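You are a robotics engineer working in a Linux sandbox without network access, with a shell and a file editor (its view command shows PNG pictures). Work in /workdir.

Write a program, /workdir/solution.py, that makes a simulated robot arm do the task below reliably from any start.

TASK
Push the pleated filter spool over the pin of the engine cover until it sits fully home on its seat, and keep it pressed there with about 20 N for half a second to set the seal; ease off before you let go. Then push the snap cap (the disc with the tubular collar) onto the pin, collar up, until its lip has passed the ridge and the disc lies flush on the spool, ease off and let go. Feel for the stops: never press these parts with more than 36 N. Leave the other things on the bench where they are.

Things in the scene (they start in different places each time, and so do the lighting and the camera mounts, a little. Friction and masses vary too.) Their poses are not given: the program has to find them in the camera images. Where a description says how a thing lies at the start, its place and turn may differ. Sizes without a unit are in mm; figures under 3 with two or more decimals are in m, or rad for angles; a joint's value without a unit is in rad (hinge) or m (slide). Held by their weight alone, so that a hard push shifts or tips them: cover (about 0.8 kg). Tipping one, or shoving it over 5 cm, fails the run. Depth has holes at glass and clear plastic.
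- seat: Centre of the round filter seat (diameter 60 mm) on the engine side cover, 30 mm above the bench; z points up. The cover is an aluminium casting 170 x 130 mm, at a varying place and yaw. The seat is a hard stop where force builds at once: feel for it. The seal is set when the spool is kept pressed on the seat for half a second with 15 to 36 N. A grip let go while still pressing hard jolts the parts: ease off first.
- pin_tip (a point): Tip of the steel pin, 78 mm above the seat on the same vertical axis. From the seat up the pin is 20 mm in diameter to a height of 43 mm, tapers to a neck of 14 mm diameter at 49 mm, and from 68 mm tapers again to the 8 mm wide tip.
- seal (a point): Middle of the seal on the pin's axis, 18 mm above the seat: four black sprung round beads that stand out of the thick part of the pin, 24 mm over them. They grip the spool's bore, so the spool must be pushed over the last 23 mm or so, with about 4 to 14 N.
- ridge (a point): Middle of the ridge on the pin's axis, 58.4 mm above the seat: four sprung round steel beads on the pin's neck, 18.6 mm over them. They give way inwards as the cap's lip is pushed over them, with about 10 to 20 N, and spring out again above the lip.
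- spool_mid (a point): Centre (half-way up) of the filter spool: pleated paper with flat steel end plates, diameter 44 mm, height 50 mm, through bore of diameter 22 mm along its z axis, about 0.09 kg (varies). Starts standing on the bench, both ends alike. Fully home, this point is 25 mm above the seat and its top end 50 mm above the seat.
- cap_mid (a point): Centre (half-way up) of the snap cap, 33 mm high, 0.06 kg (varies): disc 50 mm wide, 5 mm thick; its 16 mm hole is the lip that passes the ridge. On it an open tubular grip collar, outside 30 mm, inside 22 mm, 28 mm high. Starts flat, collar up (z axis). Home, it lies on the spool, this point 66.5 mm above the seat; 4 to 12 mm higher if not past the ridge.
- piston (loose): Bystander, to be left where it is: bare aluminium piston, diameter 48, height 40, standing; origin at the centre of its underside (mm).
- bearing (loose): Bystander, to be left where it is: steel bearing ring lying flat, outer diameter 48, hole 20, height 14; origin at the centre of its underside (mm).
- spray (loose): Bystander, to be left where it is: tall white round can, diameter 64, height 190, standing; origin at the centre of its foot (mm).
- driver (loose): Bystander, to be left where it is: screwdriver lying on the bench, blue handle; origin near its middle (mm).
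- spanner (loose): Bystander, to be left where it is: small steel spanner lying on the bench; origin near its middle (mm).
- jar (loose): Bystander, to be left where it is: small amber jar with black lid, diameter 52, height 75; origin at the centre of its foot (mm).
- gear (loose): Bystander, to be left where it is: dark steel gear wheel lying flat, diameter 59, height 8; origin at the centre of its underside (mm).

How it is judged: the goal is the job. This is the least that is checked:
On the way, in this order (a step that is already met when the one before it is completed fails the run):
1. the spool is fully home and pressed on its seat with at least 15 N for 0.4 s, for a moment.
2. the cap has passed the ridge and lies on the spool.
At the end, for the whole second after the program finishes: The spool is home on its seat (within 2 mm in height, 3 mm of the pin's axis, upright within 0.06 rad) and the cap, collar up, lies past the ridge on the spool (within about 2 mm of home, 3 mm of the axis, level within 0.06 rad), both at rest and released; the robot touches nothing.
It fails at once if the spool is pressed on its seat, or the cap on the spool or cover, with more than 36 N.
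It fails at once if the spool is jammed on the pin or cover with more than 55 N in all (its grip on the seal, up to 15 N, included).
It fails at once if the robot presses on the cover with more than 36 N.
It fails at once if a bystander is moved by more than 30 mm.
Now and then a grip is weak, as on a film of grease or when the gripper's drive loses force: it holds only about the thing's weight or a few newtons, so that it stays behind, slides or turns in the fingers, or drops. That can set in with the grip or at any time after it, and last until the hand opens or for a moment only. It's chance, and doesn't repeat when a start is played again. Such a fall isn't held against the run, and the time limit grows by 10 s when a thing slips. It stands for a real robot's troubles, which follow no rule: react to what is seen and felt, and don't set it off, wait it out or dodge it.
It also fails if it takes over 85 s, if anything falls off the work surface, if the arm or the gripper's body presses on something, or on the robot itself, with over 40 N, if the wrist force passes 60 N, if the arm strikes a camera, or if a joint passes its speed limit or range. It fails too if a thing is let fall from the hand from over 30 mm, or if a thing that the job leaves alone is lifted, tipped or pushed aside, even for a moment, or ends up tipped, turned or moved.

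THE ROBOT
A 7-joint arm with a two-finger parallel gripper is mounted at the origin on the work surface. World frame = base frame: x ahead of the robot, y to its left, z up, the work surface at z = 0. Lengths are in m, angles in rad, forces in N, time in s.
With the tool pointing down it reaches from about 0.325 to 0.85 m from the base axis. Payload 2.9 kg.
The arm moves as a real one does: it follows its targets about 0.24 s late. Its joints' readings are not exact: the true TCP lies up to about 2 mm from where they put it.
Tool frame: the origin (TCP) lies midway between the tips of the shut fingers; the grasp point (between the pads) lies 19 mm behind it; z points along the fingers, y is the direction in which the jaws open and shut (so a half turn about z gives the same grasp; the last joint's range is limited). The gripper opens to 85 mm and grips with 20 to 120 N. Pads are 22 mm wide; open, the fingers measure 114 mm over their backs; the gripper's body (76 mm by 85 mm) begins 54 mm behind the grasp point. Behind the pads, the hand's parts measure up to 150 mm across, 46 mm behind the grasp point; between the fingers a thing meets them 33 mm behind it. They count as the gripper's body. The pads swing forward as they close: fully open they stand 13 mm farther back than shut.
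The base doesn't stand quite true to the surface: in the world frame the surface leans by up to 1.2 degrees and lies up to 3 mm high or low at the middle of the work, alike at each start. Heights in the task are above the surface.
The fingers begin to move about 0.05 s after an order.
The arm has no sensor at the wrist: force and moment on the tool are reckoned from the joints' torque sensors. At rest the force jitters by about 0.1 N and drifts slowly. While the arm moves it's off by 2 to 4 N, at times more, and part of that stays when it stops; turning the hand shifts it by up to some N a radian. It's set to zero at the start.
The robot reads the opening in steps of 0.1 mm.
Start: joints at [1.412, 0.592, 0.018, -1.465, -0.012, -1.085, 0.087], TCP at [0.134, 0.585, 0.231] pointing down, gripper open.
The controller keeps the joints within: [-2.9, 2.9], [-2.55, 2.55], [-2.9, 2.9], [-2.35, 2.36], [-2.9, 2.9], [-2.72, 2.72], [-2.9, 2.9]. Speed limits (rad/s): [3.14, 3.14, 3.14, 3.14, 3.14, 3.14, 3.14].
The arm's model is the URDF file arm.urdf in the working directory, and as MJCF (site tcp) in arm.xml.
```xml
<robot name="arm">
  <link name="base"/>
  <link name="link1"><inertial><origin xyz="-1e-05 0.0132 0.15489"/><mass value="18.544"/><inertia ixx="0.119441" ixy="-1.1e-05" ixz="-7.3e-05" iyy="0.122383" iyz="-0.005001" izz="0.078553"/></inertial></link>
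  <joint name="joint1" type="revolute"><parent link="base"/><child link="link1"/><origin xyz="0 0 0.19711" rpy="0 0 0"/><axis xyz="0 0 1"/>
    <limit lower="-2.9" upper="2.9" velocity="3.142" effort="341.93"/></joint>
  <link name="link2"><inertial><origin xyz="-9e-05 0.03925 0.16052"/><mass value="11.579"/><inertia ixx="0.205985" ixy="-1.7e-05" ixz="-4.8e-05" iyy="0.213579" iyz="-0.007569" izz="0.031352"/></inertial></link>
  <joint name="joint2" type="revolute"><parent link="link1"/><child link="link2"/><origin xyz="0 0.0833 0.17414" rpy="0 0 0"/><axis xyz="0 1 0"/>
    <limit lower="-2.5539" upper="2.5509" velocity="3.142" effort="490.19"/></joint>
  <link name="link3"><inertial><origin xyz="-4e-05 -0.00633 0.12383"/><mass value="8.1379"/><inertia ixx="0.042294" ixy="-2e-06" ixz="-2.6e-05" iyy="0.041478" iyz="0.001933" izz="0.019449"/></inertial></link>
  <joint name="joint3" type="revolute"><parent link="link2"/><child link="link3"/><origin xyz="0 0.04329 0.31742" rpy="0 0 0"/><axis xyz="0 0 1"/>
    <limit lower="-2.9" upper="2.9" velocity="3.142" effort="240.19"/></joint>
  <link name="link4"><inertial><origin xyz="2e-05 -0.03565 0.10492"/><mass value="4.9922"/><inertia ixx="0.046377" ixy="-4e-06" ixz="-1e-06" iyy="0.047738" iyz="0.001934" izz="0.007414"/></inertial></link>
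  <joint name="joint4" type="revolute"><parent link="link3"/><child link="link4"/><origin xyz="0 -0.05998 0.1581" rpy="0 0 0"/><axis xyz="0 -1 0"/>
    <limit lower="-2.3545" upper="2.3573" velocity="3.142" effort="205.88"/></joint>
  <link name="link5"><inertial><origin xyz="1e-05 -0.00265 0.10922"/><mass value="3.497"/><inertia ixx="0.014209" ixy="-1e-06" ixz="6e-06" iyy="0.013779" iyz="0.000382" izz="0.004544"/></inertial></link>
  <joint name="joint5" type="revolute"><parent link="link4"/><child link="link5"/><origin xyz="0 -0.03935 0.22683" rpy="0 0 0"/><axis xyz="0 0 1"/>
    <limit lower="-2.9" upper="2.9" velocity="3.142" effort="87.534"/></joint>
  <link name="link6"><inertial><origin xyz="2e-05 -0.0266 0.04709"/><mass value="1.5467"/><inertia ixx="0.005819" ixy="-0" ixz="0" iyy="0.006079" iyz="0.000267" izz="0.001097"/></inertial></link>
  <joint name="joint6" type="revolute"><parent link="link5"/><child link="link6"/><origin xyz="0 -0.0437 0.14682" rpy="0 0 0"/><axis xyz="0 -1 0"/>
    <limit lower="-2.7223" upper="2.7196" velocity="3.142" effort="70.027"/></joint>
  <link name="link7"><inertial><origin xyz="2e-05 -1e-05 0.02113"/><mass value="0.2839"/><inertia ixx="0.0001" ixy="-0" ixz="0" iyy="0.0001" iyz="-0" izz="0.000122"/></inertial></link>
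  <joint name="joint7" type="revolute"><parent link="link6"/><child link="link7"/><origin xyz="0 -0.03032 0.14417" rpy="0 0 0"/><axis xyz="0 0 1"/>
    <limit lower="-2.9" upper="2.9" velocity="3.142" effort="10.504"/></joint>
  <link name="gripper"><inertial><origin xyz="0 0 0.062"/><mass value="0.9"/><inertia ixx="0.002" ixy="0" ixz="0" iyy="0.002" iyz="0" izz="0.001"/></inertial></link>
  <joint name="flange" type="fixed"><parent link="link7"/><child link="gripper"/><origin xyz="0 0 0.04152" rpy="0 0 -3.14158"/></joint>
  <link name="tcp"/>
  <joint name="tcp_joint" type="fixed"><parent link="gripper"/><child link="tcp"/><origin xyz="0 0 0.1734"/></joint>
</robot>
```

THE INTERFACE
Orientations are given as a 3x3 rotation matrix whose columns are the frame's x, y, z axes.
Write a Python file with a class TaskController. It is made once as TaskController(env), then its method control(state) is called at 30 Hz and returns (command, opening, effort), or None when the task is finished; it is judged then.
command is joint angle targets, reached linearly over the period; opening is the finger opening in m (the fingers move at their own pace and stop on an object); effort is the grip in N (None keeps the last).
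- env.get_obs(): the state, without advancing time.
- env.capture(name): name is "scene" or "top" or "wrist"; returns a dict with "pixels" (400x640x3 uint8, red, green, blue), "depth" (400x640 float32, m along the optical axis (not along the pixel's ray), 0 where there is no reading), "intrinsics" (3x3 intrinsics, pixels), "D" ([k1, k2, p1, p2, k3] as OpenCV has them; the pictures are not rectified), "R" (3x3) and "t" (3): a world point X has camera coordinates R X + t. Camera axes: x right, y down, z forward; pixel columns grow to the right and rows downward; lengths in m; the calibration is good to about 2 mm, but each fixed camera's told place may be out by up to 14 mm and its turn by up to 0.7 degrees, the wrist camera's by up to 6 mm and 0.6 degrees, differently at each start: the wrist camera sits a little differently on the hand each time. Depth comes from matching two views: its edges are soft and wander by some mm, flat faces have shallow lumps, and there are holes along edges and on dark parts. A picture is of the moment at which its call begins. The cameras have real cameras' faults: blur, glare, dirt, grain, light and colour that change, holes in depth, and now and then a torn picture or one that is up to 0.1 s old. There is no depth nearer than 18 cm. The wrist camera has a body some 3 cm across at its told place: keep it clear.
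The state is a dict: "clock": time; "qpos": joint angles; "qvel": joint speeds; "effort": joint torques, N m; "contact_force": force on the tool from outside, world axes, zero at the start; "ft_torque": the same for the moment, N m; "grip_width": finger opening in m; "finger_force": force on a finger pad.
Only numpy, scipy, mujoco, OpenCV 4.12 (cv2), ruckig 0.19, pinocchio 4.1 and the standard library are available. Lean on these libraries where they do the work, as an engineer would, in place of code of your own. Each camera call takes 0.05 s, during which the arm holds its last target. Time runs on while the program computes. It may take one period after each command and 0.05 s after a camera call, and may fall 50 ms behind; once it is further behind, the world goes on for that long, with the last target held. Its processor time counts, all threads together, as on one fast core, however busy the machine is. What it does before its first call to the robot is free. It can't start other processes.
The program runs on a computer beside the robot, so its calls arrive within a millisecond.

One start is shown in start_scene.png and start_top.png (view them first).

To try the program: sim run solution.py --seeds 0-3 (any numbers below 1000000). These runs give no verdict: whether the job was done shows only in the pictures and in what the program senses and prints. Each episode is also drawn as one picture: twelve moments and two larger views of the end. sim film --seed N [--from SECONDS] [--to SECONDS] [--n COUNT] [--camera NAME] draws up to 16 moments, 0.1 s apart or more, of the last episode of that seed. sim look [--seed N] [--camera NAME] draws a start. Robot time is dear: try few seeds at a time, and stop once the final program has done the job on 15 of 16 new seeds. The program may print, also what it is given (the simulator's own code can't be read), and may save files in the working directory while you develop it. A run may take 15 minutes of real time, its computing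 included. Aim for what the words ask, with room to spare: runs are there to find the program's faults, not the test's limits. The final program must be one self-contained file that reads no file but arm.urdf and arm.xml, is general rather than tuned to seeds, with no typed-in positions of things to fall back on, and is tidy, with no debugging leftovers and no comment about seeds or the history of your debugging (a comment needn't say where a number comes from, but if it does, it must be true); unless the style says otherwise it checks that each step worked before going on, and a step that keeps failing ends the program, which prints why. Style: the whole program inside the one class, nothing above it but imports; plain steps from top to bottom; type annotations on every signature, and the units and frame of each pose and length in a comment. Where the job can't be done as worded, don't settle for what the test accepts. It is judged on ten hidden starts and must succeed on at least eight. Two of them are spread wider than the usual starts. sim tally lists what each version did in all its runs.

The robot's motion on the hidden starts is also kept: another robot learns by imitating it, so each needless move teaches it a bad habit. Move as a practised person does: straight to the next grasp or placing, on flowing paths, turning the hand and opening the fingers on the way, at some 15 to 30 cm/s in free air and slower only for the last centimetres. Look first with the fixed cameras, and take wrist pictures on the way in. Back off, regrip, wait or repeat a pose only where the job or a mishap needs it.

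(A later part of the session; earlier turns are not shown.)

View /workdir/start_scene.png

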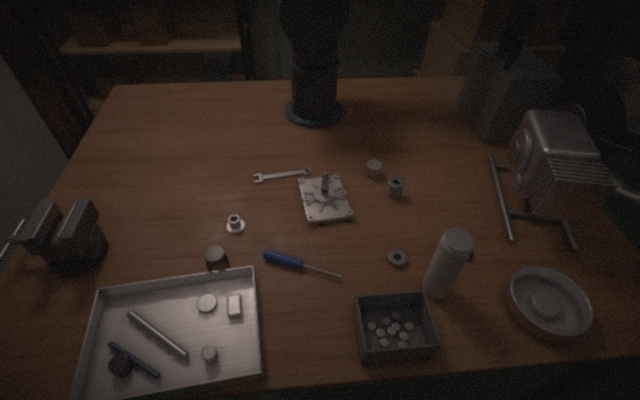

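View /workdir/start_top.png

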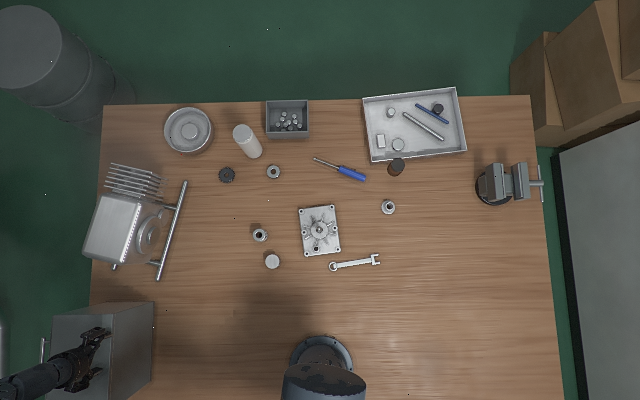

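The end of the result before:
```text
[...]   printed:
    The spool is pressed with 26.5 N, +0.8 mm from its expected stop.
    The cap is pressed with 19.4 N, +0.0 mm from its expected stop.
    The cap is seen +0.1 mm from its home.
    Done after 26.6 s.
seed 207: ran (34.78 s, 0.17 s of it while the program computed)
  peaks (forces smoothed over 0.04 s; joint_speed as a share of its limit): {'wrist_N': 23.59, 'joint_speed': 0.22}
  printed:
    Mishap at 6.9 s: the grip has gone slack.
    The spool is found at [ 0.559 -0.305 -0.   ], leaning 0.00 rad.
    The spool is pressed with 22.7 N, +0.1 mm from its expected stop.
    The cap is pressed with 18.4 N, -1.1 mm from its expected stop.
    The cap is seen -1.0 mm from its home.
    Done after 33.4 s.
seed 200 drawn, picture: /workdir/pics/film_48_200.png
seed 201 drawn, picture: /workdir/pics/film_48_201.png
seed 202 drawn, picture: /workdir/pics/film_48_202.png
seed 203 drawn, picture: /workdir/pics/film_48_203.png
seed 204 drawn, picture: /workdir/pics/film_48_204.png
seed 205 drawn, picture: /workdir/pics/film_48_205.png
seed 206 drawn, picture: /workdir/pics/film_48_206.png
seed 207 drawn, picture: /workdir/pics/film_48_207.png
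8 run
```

```bash
cd /workdir; sim run solution.py --seeds 208-215 | grep -v "Seen from\|gripped"
```

View /workdir/pics/film_48_207.png

```text
seed 208: ran (27.26 s, 0.16 s of it while the program computed)
  peaks (forces smoothed over 0.04 s; joint_speed as a share of its limit): {'wrist_N': 24.86, 'joint_speed': 0.18}
  printed:
    The spool is pressed with 25.0 N, -0.3 mm from its expected stop.
    The cap is pressed with 18.5 N, +0.9 mm from its expected stop.
    The cap is seen +0.0 mm from its home.
    Done after 25.9 s.
seed 209: ran (27.01 s, 0.17 s of it while the program computed)
  peaks (forces smoothed over 0.04 s; joint_speed as a share of its limit): {'wrist_N': 24.17, 'joint_speed': 0.16}
  printed:
    The spool is pressed with 24.8 N, +0.1 mm from its expected stop.
    The cap is pressed with 18.4 N, -0.2 mm from its expected stop.
    The cap is seen -0.1 mm from its home.
    Done after 25.7 s.
seed 210: ran (38.03 s, 0.16 s of it while the program computed)
  peaks (forces smoothed over 0.04 s; joint_speed as a share of its limit): {'wrist_N': 23.74, 'joint_speed': 0.19}
  printed:
    Mishap at 10.1 s: the grip has gone slack.
    The spool is found at [0.448 0.025 0.049], leaning 0.00 rad.
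    The spool is pressed with 23.0 N, +0.9 mm from its expected stop.
    Mishap at 27.1 s: the fingers slide down the cap.
    The cap is found at [0.449 0.025 0.091], leaning 0.00 rad.
    The cap is pressed with 20.0 N, +0.4 mm from its expected stop.
    The cap is seen -0.3 mm from its home.
    Done after 36.7 s.
seed 211: ran (28.12 s, 0.15 s of it while the program computed)
  peaks (forces smoothed over 0.04 s; joint_speed as a share of its limit): {'wrist_N': 25.05, 'joint_speed': 0.19}
  printed:
    The spool is pressed with 23.9 N, -0.0 mm from its expected stop.
    The cap is pressed with 18.5 N, +0.5 mm from its expected stop.
    The cap is seen -0.0 mm from its home.
    Done after 26.8 s.
seed 212: ran (34.55 s, 0.18 s of it while the program computed)
  peaks (forces smoothed over 0.04 s; joint_speed as a share of its limit): {'wrist_N': 23.5, 'joint_speed': 0.21}
  printed:
    Mishap at 6.9 s: the part is not in the fingers, which are 36 mm apart.
    The spool is found at [ 0.382 -0.34  -0.   ], leaning 0.00 rad.
    The spool is pressed with 24.5 N, +1.1 mm from its expected stop.
    The cap is pressed with 18.4 N, -0.5 mm from its expected stop.
    The cap is seen +1.0 mm from its home.
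    Done after 33.2 s.
seed 213: ran (39.29 s, 0.16 s of it while the program computed)
  peaks (forces smoothed over 0.04 s; joint_speed as a share of its limit): {'wrist_N': 24.17, 'joint_speed': 0.19}
  printed:
    Mishap at 5.3 s: the grip has gone slack.
    The spool is found at [ 0.56   0.185 -0.   ], leaning 0.00 rad.
    Mishap at 10.6 s: the grip has gone slack.
    The spool is found at [ 0.559  0.185 -0.   ], leaning 0.00 rad.
    The spool is pressed with 23.9 N, +0.2 mm from its expected stop.
    The cap is pressed with 18.1 N, -0.8 mm from its expected stop.
    The cap is seen -0.0 mm from its home.
    Done after 37.9 s.
seed 214: ran (27.88 s, 0.2 s of it while the program computed)
  peaks (forces smoothed over 0.04 s; joint_speed as a share of its limit): {'wrist_N': 25.61, 'joint_speed': 0.21}
  printed:
    The spool is pressed with 22.8 N, +1.6 mm from its expected stop.
    The cap is pressed with 18.6 N, +0.2 mm from its expected stop.
    The cap is seen +0.4 mm from its home.
    Done after 26.5 s.
seed 215: ran (26.4 s, 0.17 s of it while the program computed)
  peaks (forces smoothed over 0.04 s; joint_speed as a share of its limit): {'wrist_N': 24.86, 'joint_speed': 0.18}
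  printed:
    The spool is pressed with 24.2 N, +0.0 mm from its expected stop.
    The cap is pressed with 18.7 N, -0.3 mm from its expected stop.
    The cap is seen +0.4 mm from its home.
    Done after 25.1 s.
seed 208 drawn, picture: /workdir/pics/film_56_208.png
seed 209 drawn, picture: /workdir/pics/film_56_209.png
seed 210 drawn, picture: /workdir/pics/film_56_210.png
seed 211 drawn, picture: /workdir/pics/film_56_211.png
seed 212 drawn, picture: /workdir/pics/film_56_212.png
seed 213 drawn, picture: /workdir/pics/film_56_213.png
seed 214 drawn, picture: /workdir/pics/film_56_214.png
seed 215 drawn, picture: /workdir/pics/film_56_215.png
8 run
```

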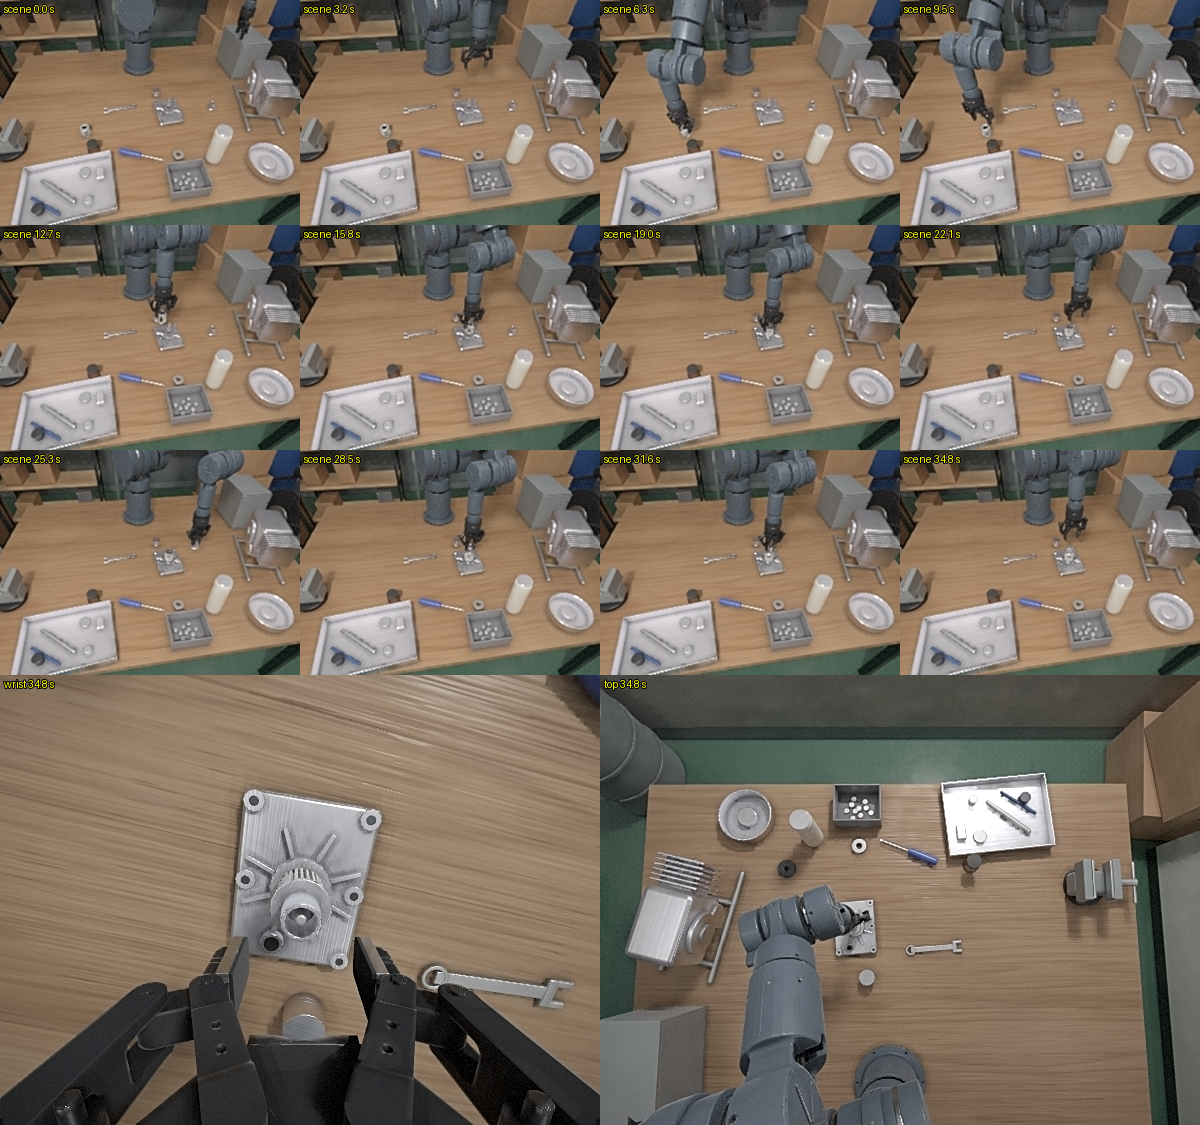

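```bash
cd /workdir; python - <<'E'
import cv2,numpy as np,glob
T=[]
for s in range(200,216):
    im=cv2.imread(glob.glob(f'pics/film_*_{s}.png')[0]);a=im[0:225,0:300];b=im[450:675,900:1200]
    d=cv2.resize(np.clip(cv2.absdiff(a,b).astype(int)*3,0,255).astype(np.uint8)[60:200,30:290],(300,200));w=cv2.resize(im[790:990,210:400],(190,200));cv2.putText(d,str(s),(2,14),0,.5,(0,255,255));T.append(np.hstack([d,w]))
cv2.imwrite('m.png',np.vstack([np.hstack(T[i:i+4]) for i in range(0,16,4)]))
E
sim film --seed 213 --from 4.2 --to 5.7 --n 8 --camera wrist; sim film --seed 207 --from 5.9 --to 7.3 --n 8 --camera wrist; sim tally solution.py | tail -8
```

View /workdir/m.png

```text
picture: /workdir/pics/part_3_213.png
picture: /workdir/pics/part_4_207.png
version 6, dA.py: 2 runs, on seeds 14-15; peak wrist force 61 N, highest fall 63 mm, largest shift of a thing to be left alone 0 mm
version 7, dB.py: 2 runs, on seeds 16-17; peak wrist force 27 N, highest fall 63 mm, largest shift of a thing to be left alone 0 mm
version 8, dC.py: 1 runs, on seeds 12; peak wrist force 25 N, highest fall 29 mm, largest shift of a thing to be left alone 0 mm
version 9, dA.py: 2 runs, on seeds 14,18; peak wrist force 26 N, highest fall 50 mm, largest shift of a thing to be left alone 0 mm
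version 10, dB.py: 3 runs, on seeds 19-21; peak wrist force 24 N, highest fall 70 mm, largest shift of a thing to be left alone 0 mm
version 11, solution.py: 8 runs, on seeds 100-107; peak wrist force 29 N, highest fall 0 mm, largest shift of a thing to be left alone 0 mm
version 12, dev.py: 1 runs, on seeds 102; peak wrist force 24 N, highest fall 0 mm, largest shift of a thing to be left alone 0 mm
version 13, solution.py as it stands: 16 runs, on seeds 200-215; peak wrist force 28 N, highest fall 4 mm, largest shift of a thing to be left alone 0 mm
```

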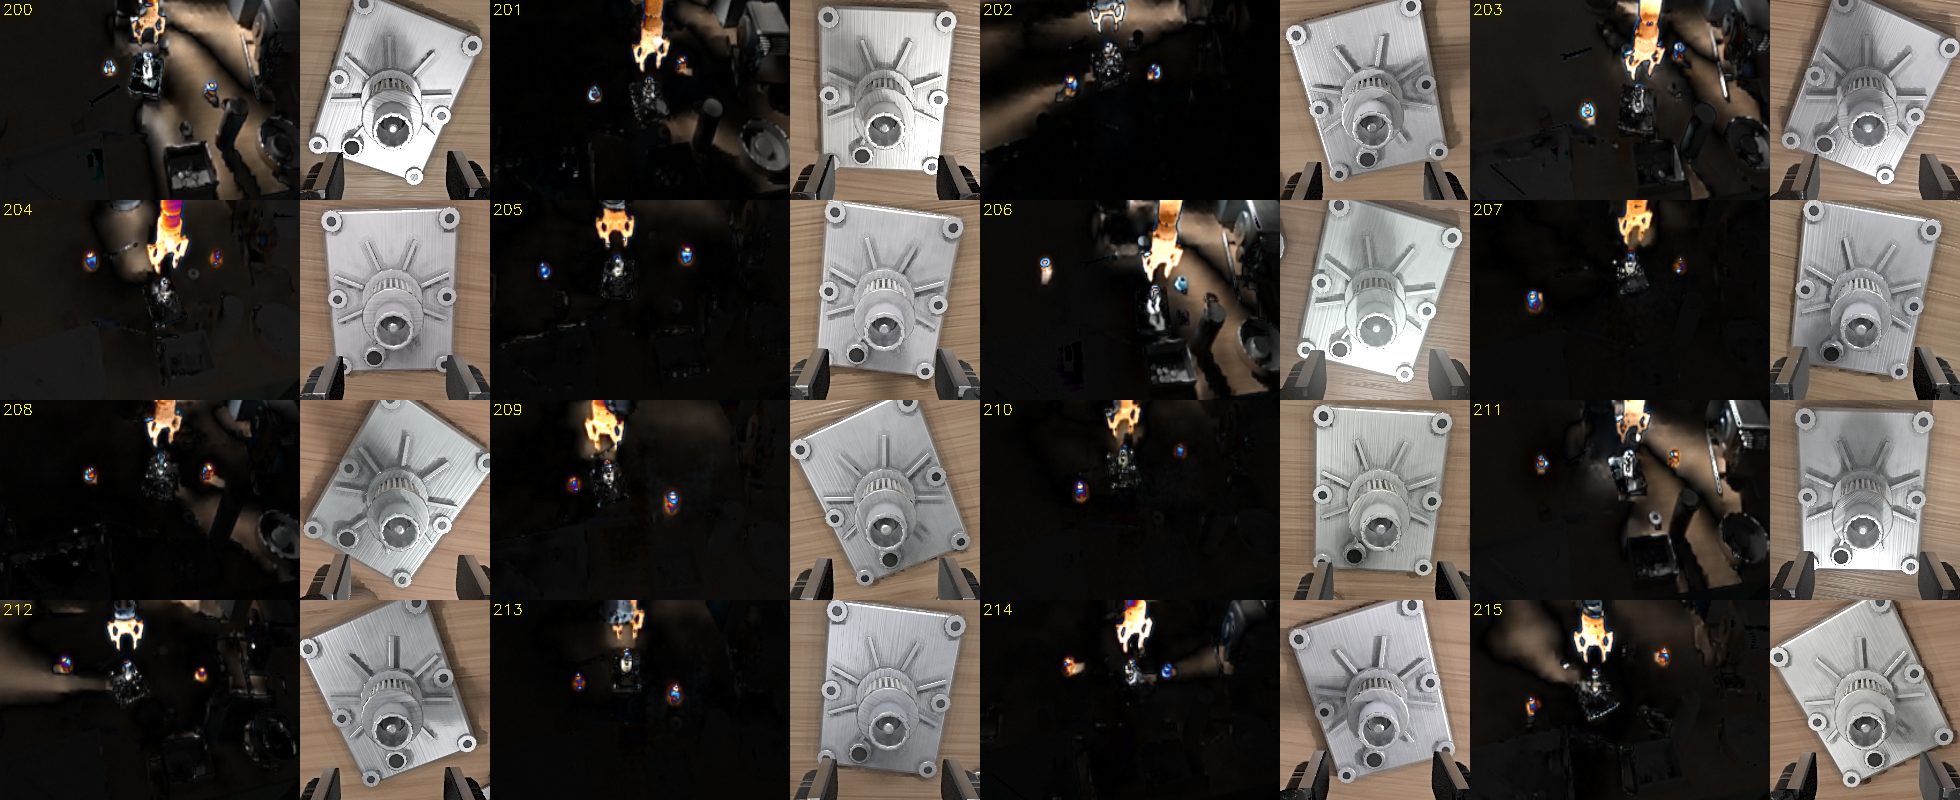

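View /workdir/pics/part_3_213.png

```bash
cd /workdir && ls && sim tally | tail -20 && python -c "import ast;ast.parse(open('solution.py').read());print('ok')" && wc -l solution.py
```

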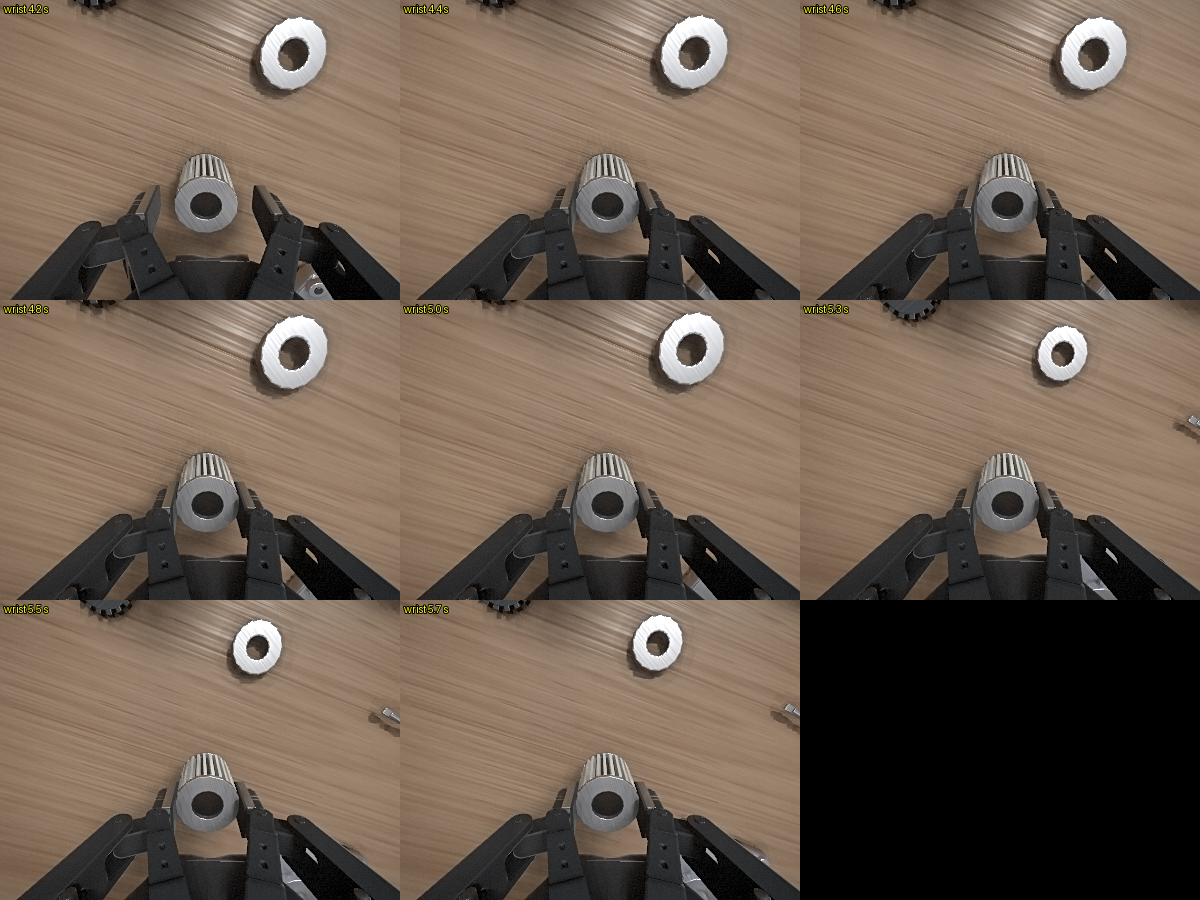

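```text
a.py
arm.urdf
arm.xml
cap.py
dA.py
dB.py
dC.py
data
dbg_solution.py
dev.py
e1.py
e10.py
e2.py
e3.py
e4.py
e5.py
e6.py
e7.py
e8.py
e9.py
ed.py
ex.py
lib.py
m.png
m2.png
mk.py
off.py
off2.py
off3.py
out.txt
pics
pl.py
rim.py
rim2.py
solution.py
start_scene.png
start_top.png
wrap.txt
versions 1-1: 8 runs
version 2, ex.py: 2 runs, on seeds 1-2; peak wrist force 61 N, highest fall 0 mm, largest shift of a thing to be left alone 5 mm
version 3, dev.py: 1 runs, on seeds 2; peak wrist force 35 N, highest fall 0 mm, largest shift of a thing to be left alone 0 mm
version 4, dev.py: 4 runs, on seeds 4-7; peak wrist force 60 N, highest fall 0 mm, largest shift of a thing to be left alone 31 mm
version 5, dev.py: 6 runs, on seeds 8-13; peak wrist force 31 N, highest fall 3 mm, largest shift of a thing to be left alone 0 mm
version 6, dA.py: 2 runs, on seeds 14-15; peak wrist force 61 N, highest fall 63 mm, largest shift of a thing to be left alone 0 mm
version 7, dB.py: 2 runs, on seeds 16-17; peak wrist force 27 N, highest fall 63 mm, largest shift of a thing to be left alone 0 mm
version 8, dC.py: 1 runs, on seeds 12; peak wrist force 25 N, highest fall 29 mm, largest shift of a thing to be left alone 0 mm
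version 9, dA.py: 2 runs, on seeds 14,18; peak wrist force 26 N, highest fall 50 mm, largest shift of a thing to be left alone 0 mm
version 10, dB.py: 3 runs, on seeds 19-21; peak wrist force 24 N, highest fall 70 mm, largest shift of a thing to be left alone 0 mm
version 11, solution.py: 8 runs, on seeds 100-107; peak wrist force 29 N, highest fall 0 mm, largest shift of a thing to be left alone 0 mm
version 12, dev.py: 1 runs, on seeds 102; peak wrist force 24 N, highest fall 0 mm, largest shift of a thing to be left alone 0 mm
version 13, solution.py as it stands: 16 runs, on seeds 200-215; peak wrist force 28 N, highest fall 4 mm, largest shift of a thing to be left alone 0 mm
ok
876 solution.py
```

View /workdir/pics/part_4_207.png

```bash
cd /workdir && tail -120 out.txt; grep -n -i "slack\|finger_force" solution.py; ls -t pics | head
```

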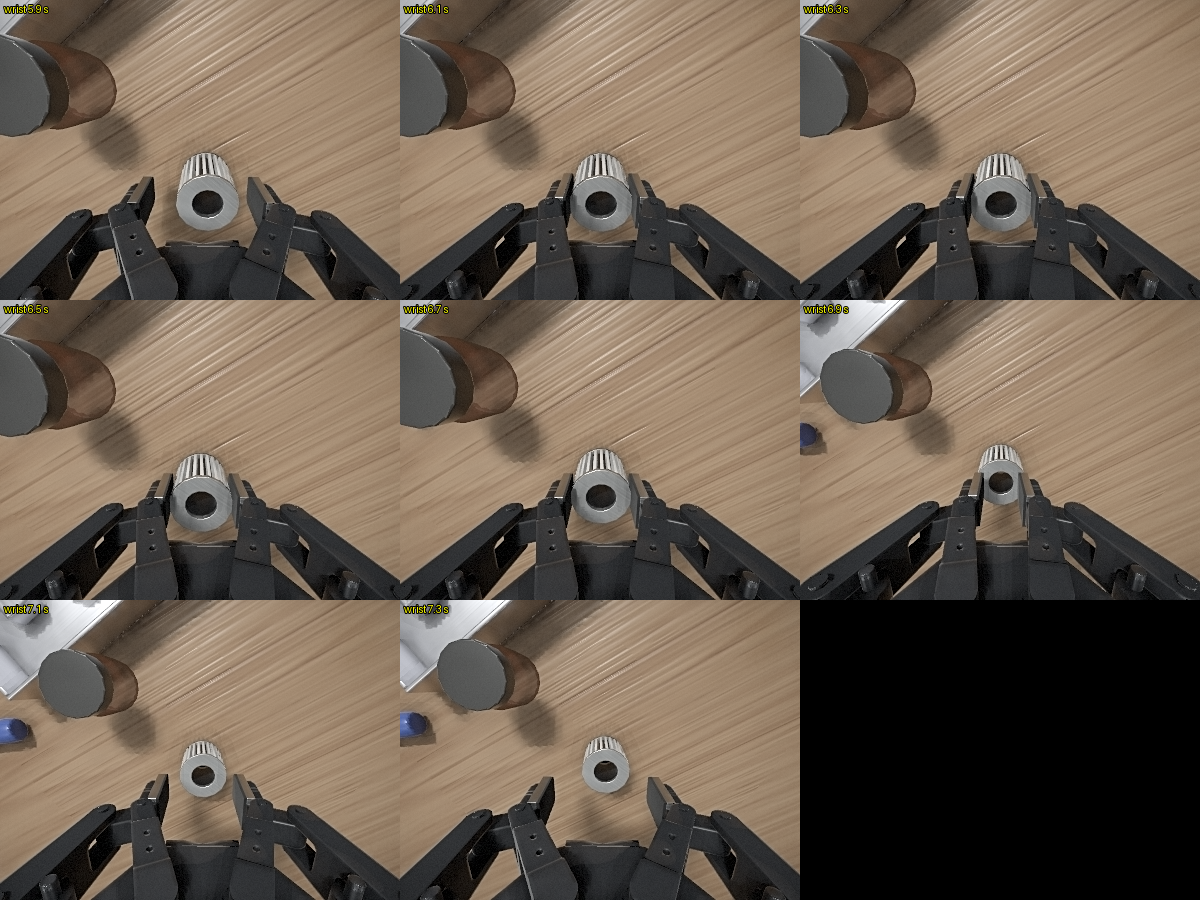

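```text
seed 102: ran (29.59 s, 0.19 s of it while the program computed)
  peaks (forces smoothed over 0.04 s; joint_speed as a share of its limit): {'wrist_N': 24.51, 'joint_speed': 0.21}
  printed:
    Seen from above: pin [ 0.444 -0.092], spool [ 0.464 -0.238], cap [0.464 0.222].
    /workdir/data/run_10715
       locate 3.81 425.0 11.0 184.0 | 457.5 -249.6 -6.5 -6.1
       locate 3.99 424.0 -34.0 177.0 | 456.8 -248.7 -6.9 -6.3
       locate 4.17 418.0 -81.0 168.0 | 455.9 -248.5 -7.0 -6.6
       locate 4.36 422.0 -129.0 157.0 | 456.2 -247.7 -7.3 -7.0
       locate 4.54 439.0 -181.0 147.0 | 455.1 -247.3 -7.4 -7.0
       locate 4.72 453.0 -225.0 133.0 | 454.7 -246.4 -7.5 -7.5
       locate 4.91 455.0 -242.0 94.0 | 454.7 -246.1 -7.3 -7.5
    The spool is gripped, 41.5 mm wide, at [-0.5  0.  28. ] mm in the hand.
       locate 6.94 450.0 -216.0 97.0 | 431.0 -98.7 -9.3 -9.1
       locate 7.12 446.0 -180.0 127.0 | 431.6 -98.1 -9.3 -9.0
       locate 7.31 443.0 -144.0 154.0 | 432.0 -98.4 -9.3 -8.9
    The spool is pressed with 24.7 N, +1.4 mm from its expected stop.
       locate 15.81 438.0 -35.0 132.0 | 450.9 214.4 -12.2 -12.5
       locate 15.99 439.0 6.0 131.0 | 451.2 214.8 -12.1 -12.3
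       locate 16.18 443.0 49.0 132.0 | 451.7 214.4 -11.9 -12.1
       locate 16.36 444.0 94.0 127.0 | 452.4 214.6 -11.8 -11.8
       locate 16.54 447.0 140.0 123.0 | 452.8 214.3 -11.2 -11.5
       locate 16.73 450.0 187.0 115.0 | 452.9 214.7 -10.8 -11.3
       locate 16.91 449.0 206.0 81.0 | 453.3 214.4 -10.5 -10.9
    The cap is gripped, 27.5 mm wide, at [-0.4 -0.6 21. ] mm in the hand.
       locate 19.36 452.0 58.0 120.0 | 432.3 -100.2 -6.9 -7.0
       locate 19.54 449.0 14.0 134.0 | 431.7 -100.0 -7.1 -7.4
       locate 19.73 441.0 -32.0 147.0 | 431.0 -99.6 -7.5 -7.6
       locate 19.91 438.0 -73.0 158.0 | 430.8 -99.4 -7.8 -8.1
    The cap is pressed with 18.2 N, -1.5 mm from its expected stop.
       locate 28.24 432.0 -99.0 156.0 | 431.2 -100.0 71.7 -8.5
    The cap is seen +0.2 mm from its home.
    Done after 28.2 s.
seed 102 drawn, picture: /workdir/pics/film_40_102.png
1 run
79:        if state["finger_force"] > self.GRIP / 4:
247:            # A slack grip is kept until the beads bear the part, so that it isn't dropped.
320:            if self.state["finger_force"] > 10:
333:            raise RuntimeError("the grip has gone slack")
346:        if self.holds(part.width) and self.state["finger_force"] > 0.3 and abs(self.pose[4]) < 0.01:
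part_4_207.png
part_3_213.png
film_56_215.png
film_56_214.png
film_56_213.png
film_56_212.png
film_56_211.png
film_56_210.png
film_56_209.png
film_56_208.png
```

```bash
cd /workdir && sed -n 72,84p solution.py; sed -n 312,356p solution.py; sha1sum solution.py; mkdir -p dev && mv a.py cap.py d[ABC].py data dbg_solution.py dev.py e[0-9]*.py ed.py ex.py lib.py m.png m2.png mk.py off*.py out.txt pl.py rim*.py wrap.txt dev/ ; ls; sha1sum solution.py
```

```text
        self.opening = 0.085  # m, commanded
        self.state = env.get_obs()
        self.joints = np.array(self.state["qpos"])  # rad, commanded
        self.steps = self.job()

    def control(self, state: dict[str, Any]) -> tuple[np.ndarray, float, float] | None:
        self.state = state
        if state["finger_force"] > self.GRIP / 4:
            self.firm_at = state["clock"]
        try:
            next(self.steps)
        except StopIteration:
            return None

    def close_fingers(self) -> Step:
        """Shuts the fingers until they press on something."""
        self.opening = 0.0
        for _ in range(30):
            # The pads swing forward as they close; this takes up the joints' friction ahead of the lift.
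            self.pose[2] = min(self.pose[2] + 0.0004, self.tool()[0][2] + 0.002)
            yield
            if self.state["finger_force"] > 10:
                break
        yield from self.wait(0.07)

    def holds(self, width: float) -> bool:
        """Whether the fingers are shut on something of about this width (m)."""
        return self.opening == 0 and -0.007 < self.state["grip_width"] - width < 0.002

    def check_grip(self, width: float) -> None:
        """Raises unless the fingers press on something of about this width (m)."""
        if not self.holds(width):
            raise RuntimeError(f"the part is not in the fingers, which are {self.state['grip_width'] * 1e3:.0f} mm apart")
        if self.state["clock"] - self.firm_at > 0.2:
            raise RuntimeError("the grip has gone slack")

    def on_pin(self, place: np.ndarray) -> bool:
        """Whether a place (m) is on the pin's axis."""
        return np.linalg.norm(place[:2] - self.pin[:2]) < 0.015

    # ------------------------------------------------------------------ after a mishap

    def recover(self, part: SimpleNamespace) -> Step:
        """Empties the hand and finds the part again, standing on the bench or on the pin."""
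        if part.place is None:
            part.starts.append(part.starts.pop(0))
            return
        if self.holds(part.width) and self.state["finger_force"] > 0.3 and abs(self.pose[4]) < 0.01:
            hang = self.in_hand[2] + max(self.slide(self.look(), part), 0)  # m of the part below the fingertips
            threaded = self.on_pin(self.pose[:3]) and self.tool()[0][2] - hang < self.pin[2] + self.TIP - 0.010
            if not threaded and self.pose[2] - hang > self.level + 0.012:
                yield from self.set_down(part, hang)
        yield from self.let_go(max(part.width, self.state["grip_width"]) + 0.026)
        for _ in range(4):
            axis = yield from self.search(part)
            if axis[2] > np.cos(0.1):
                return
            yield from self.stand_up(part, axis)
c7dafe0dbd662c5bc1bd8eaf801d7c8ef0b5ab06  solution.py
arm.urdf
arm.xml
dev
pics
solution.py
start_scene.png
start_top.png
c7dafe0dbd662c5bc1bd8eaf801d7c8ef0b5ab06  solution.py
```

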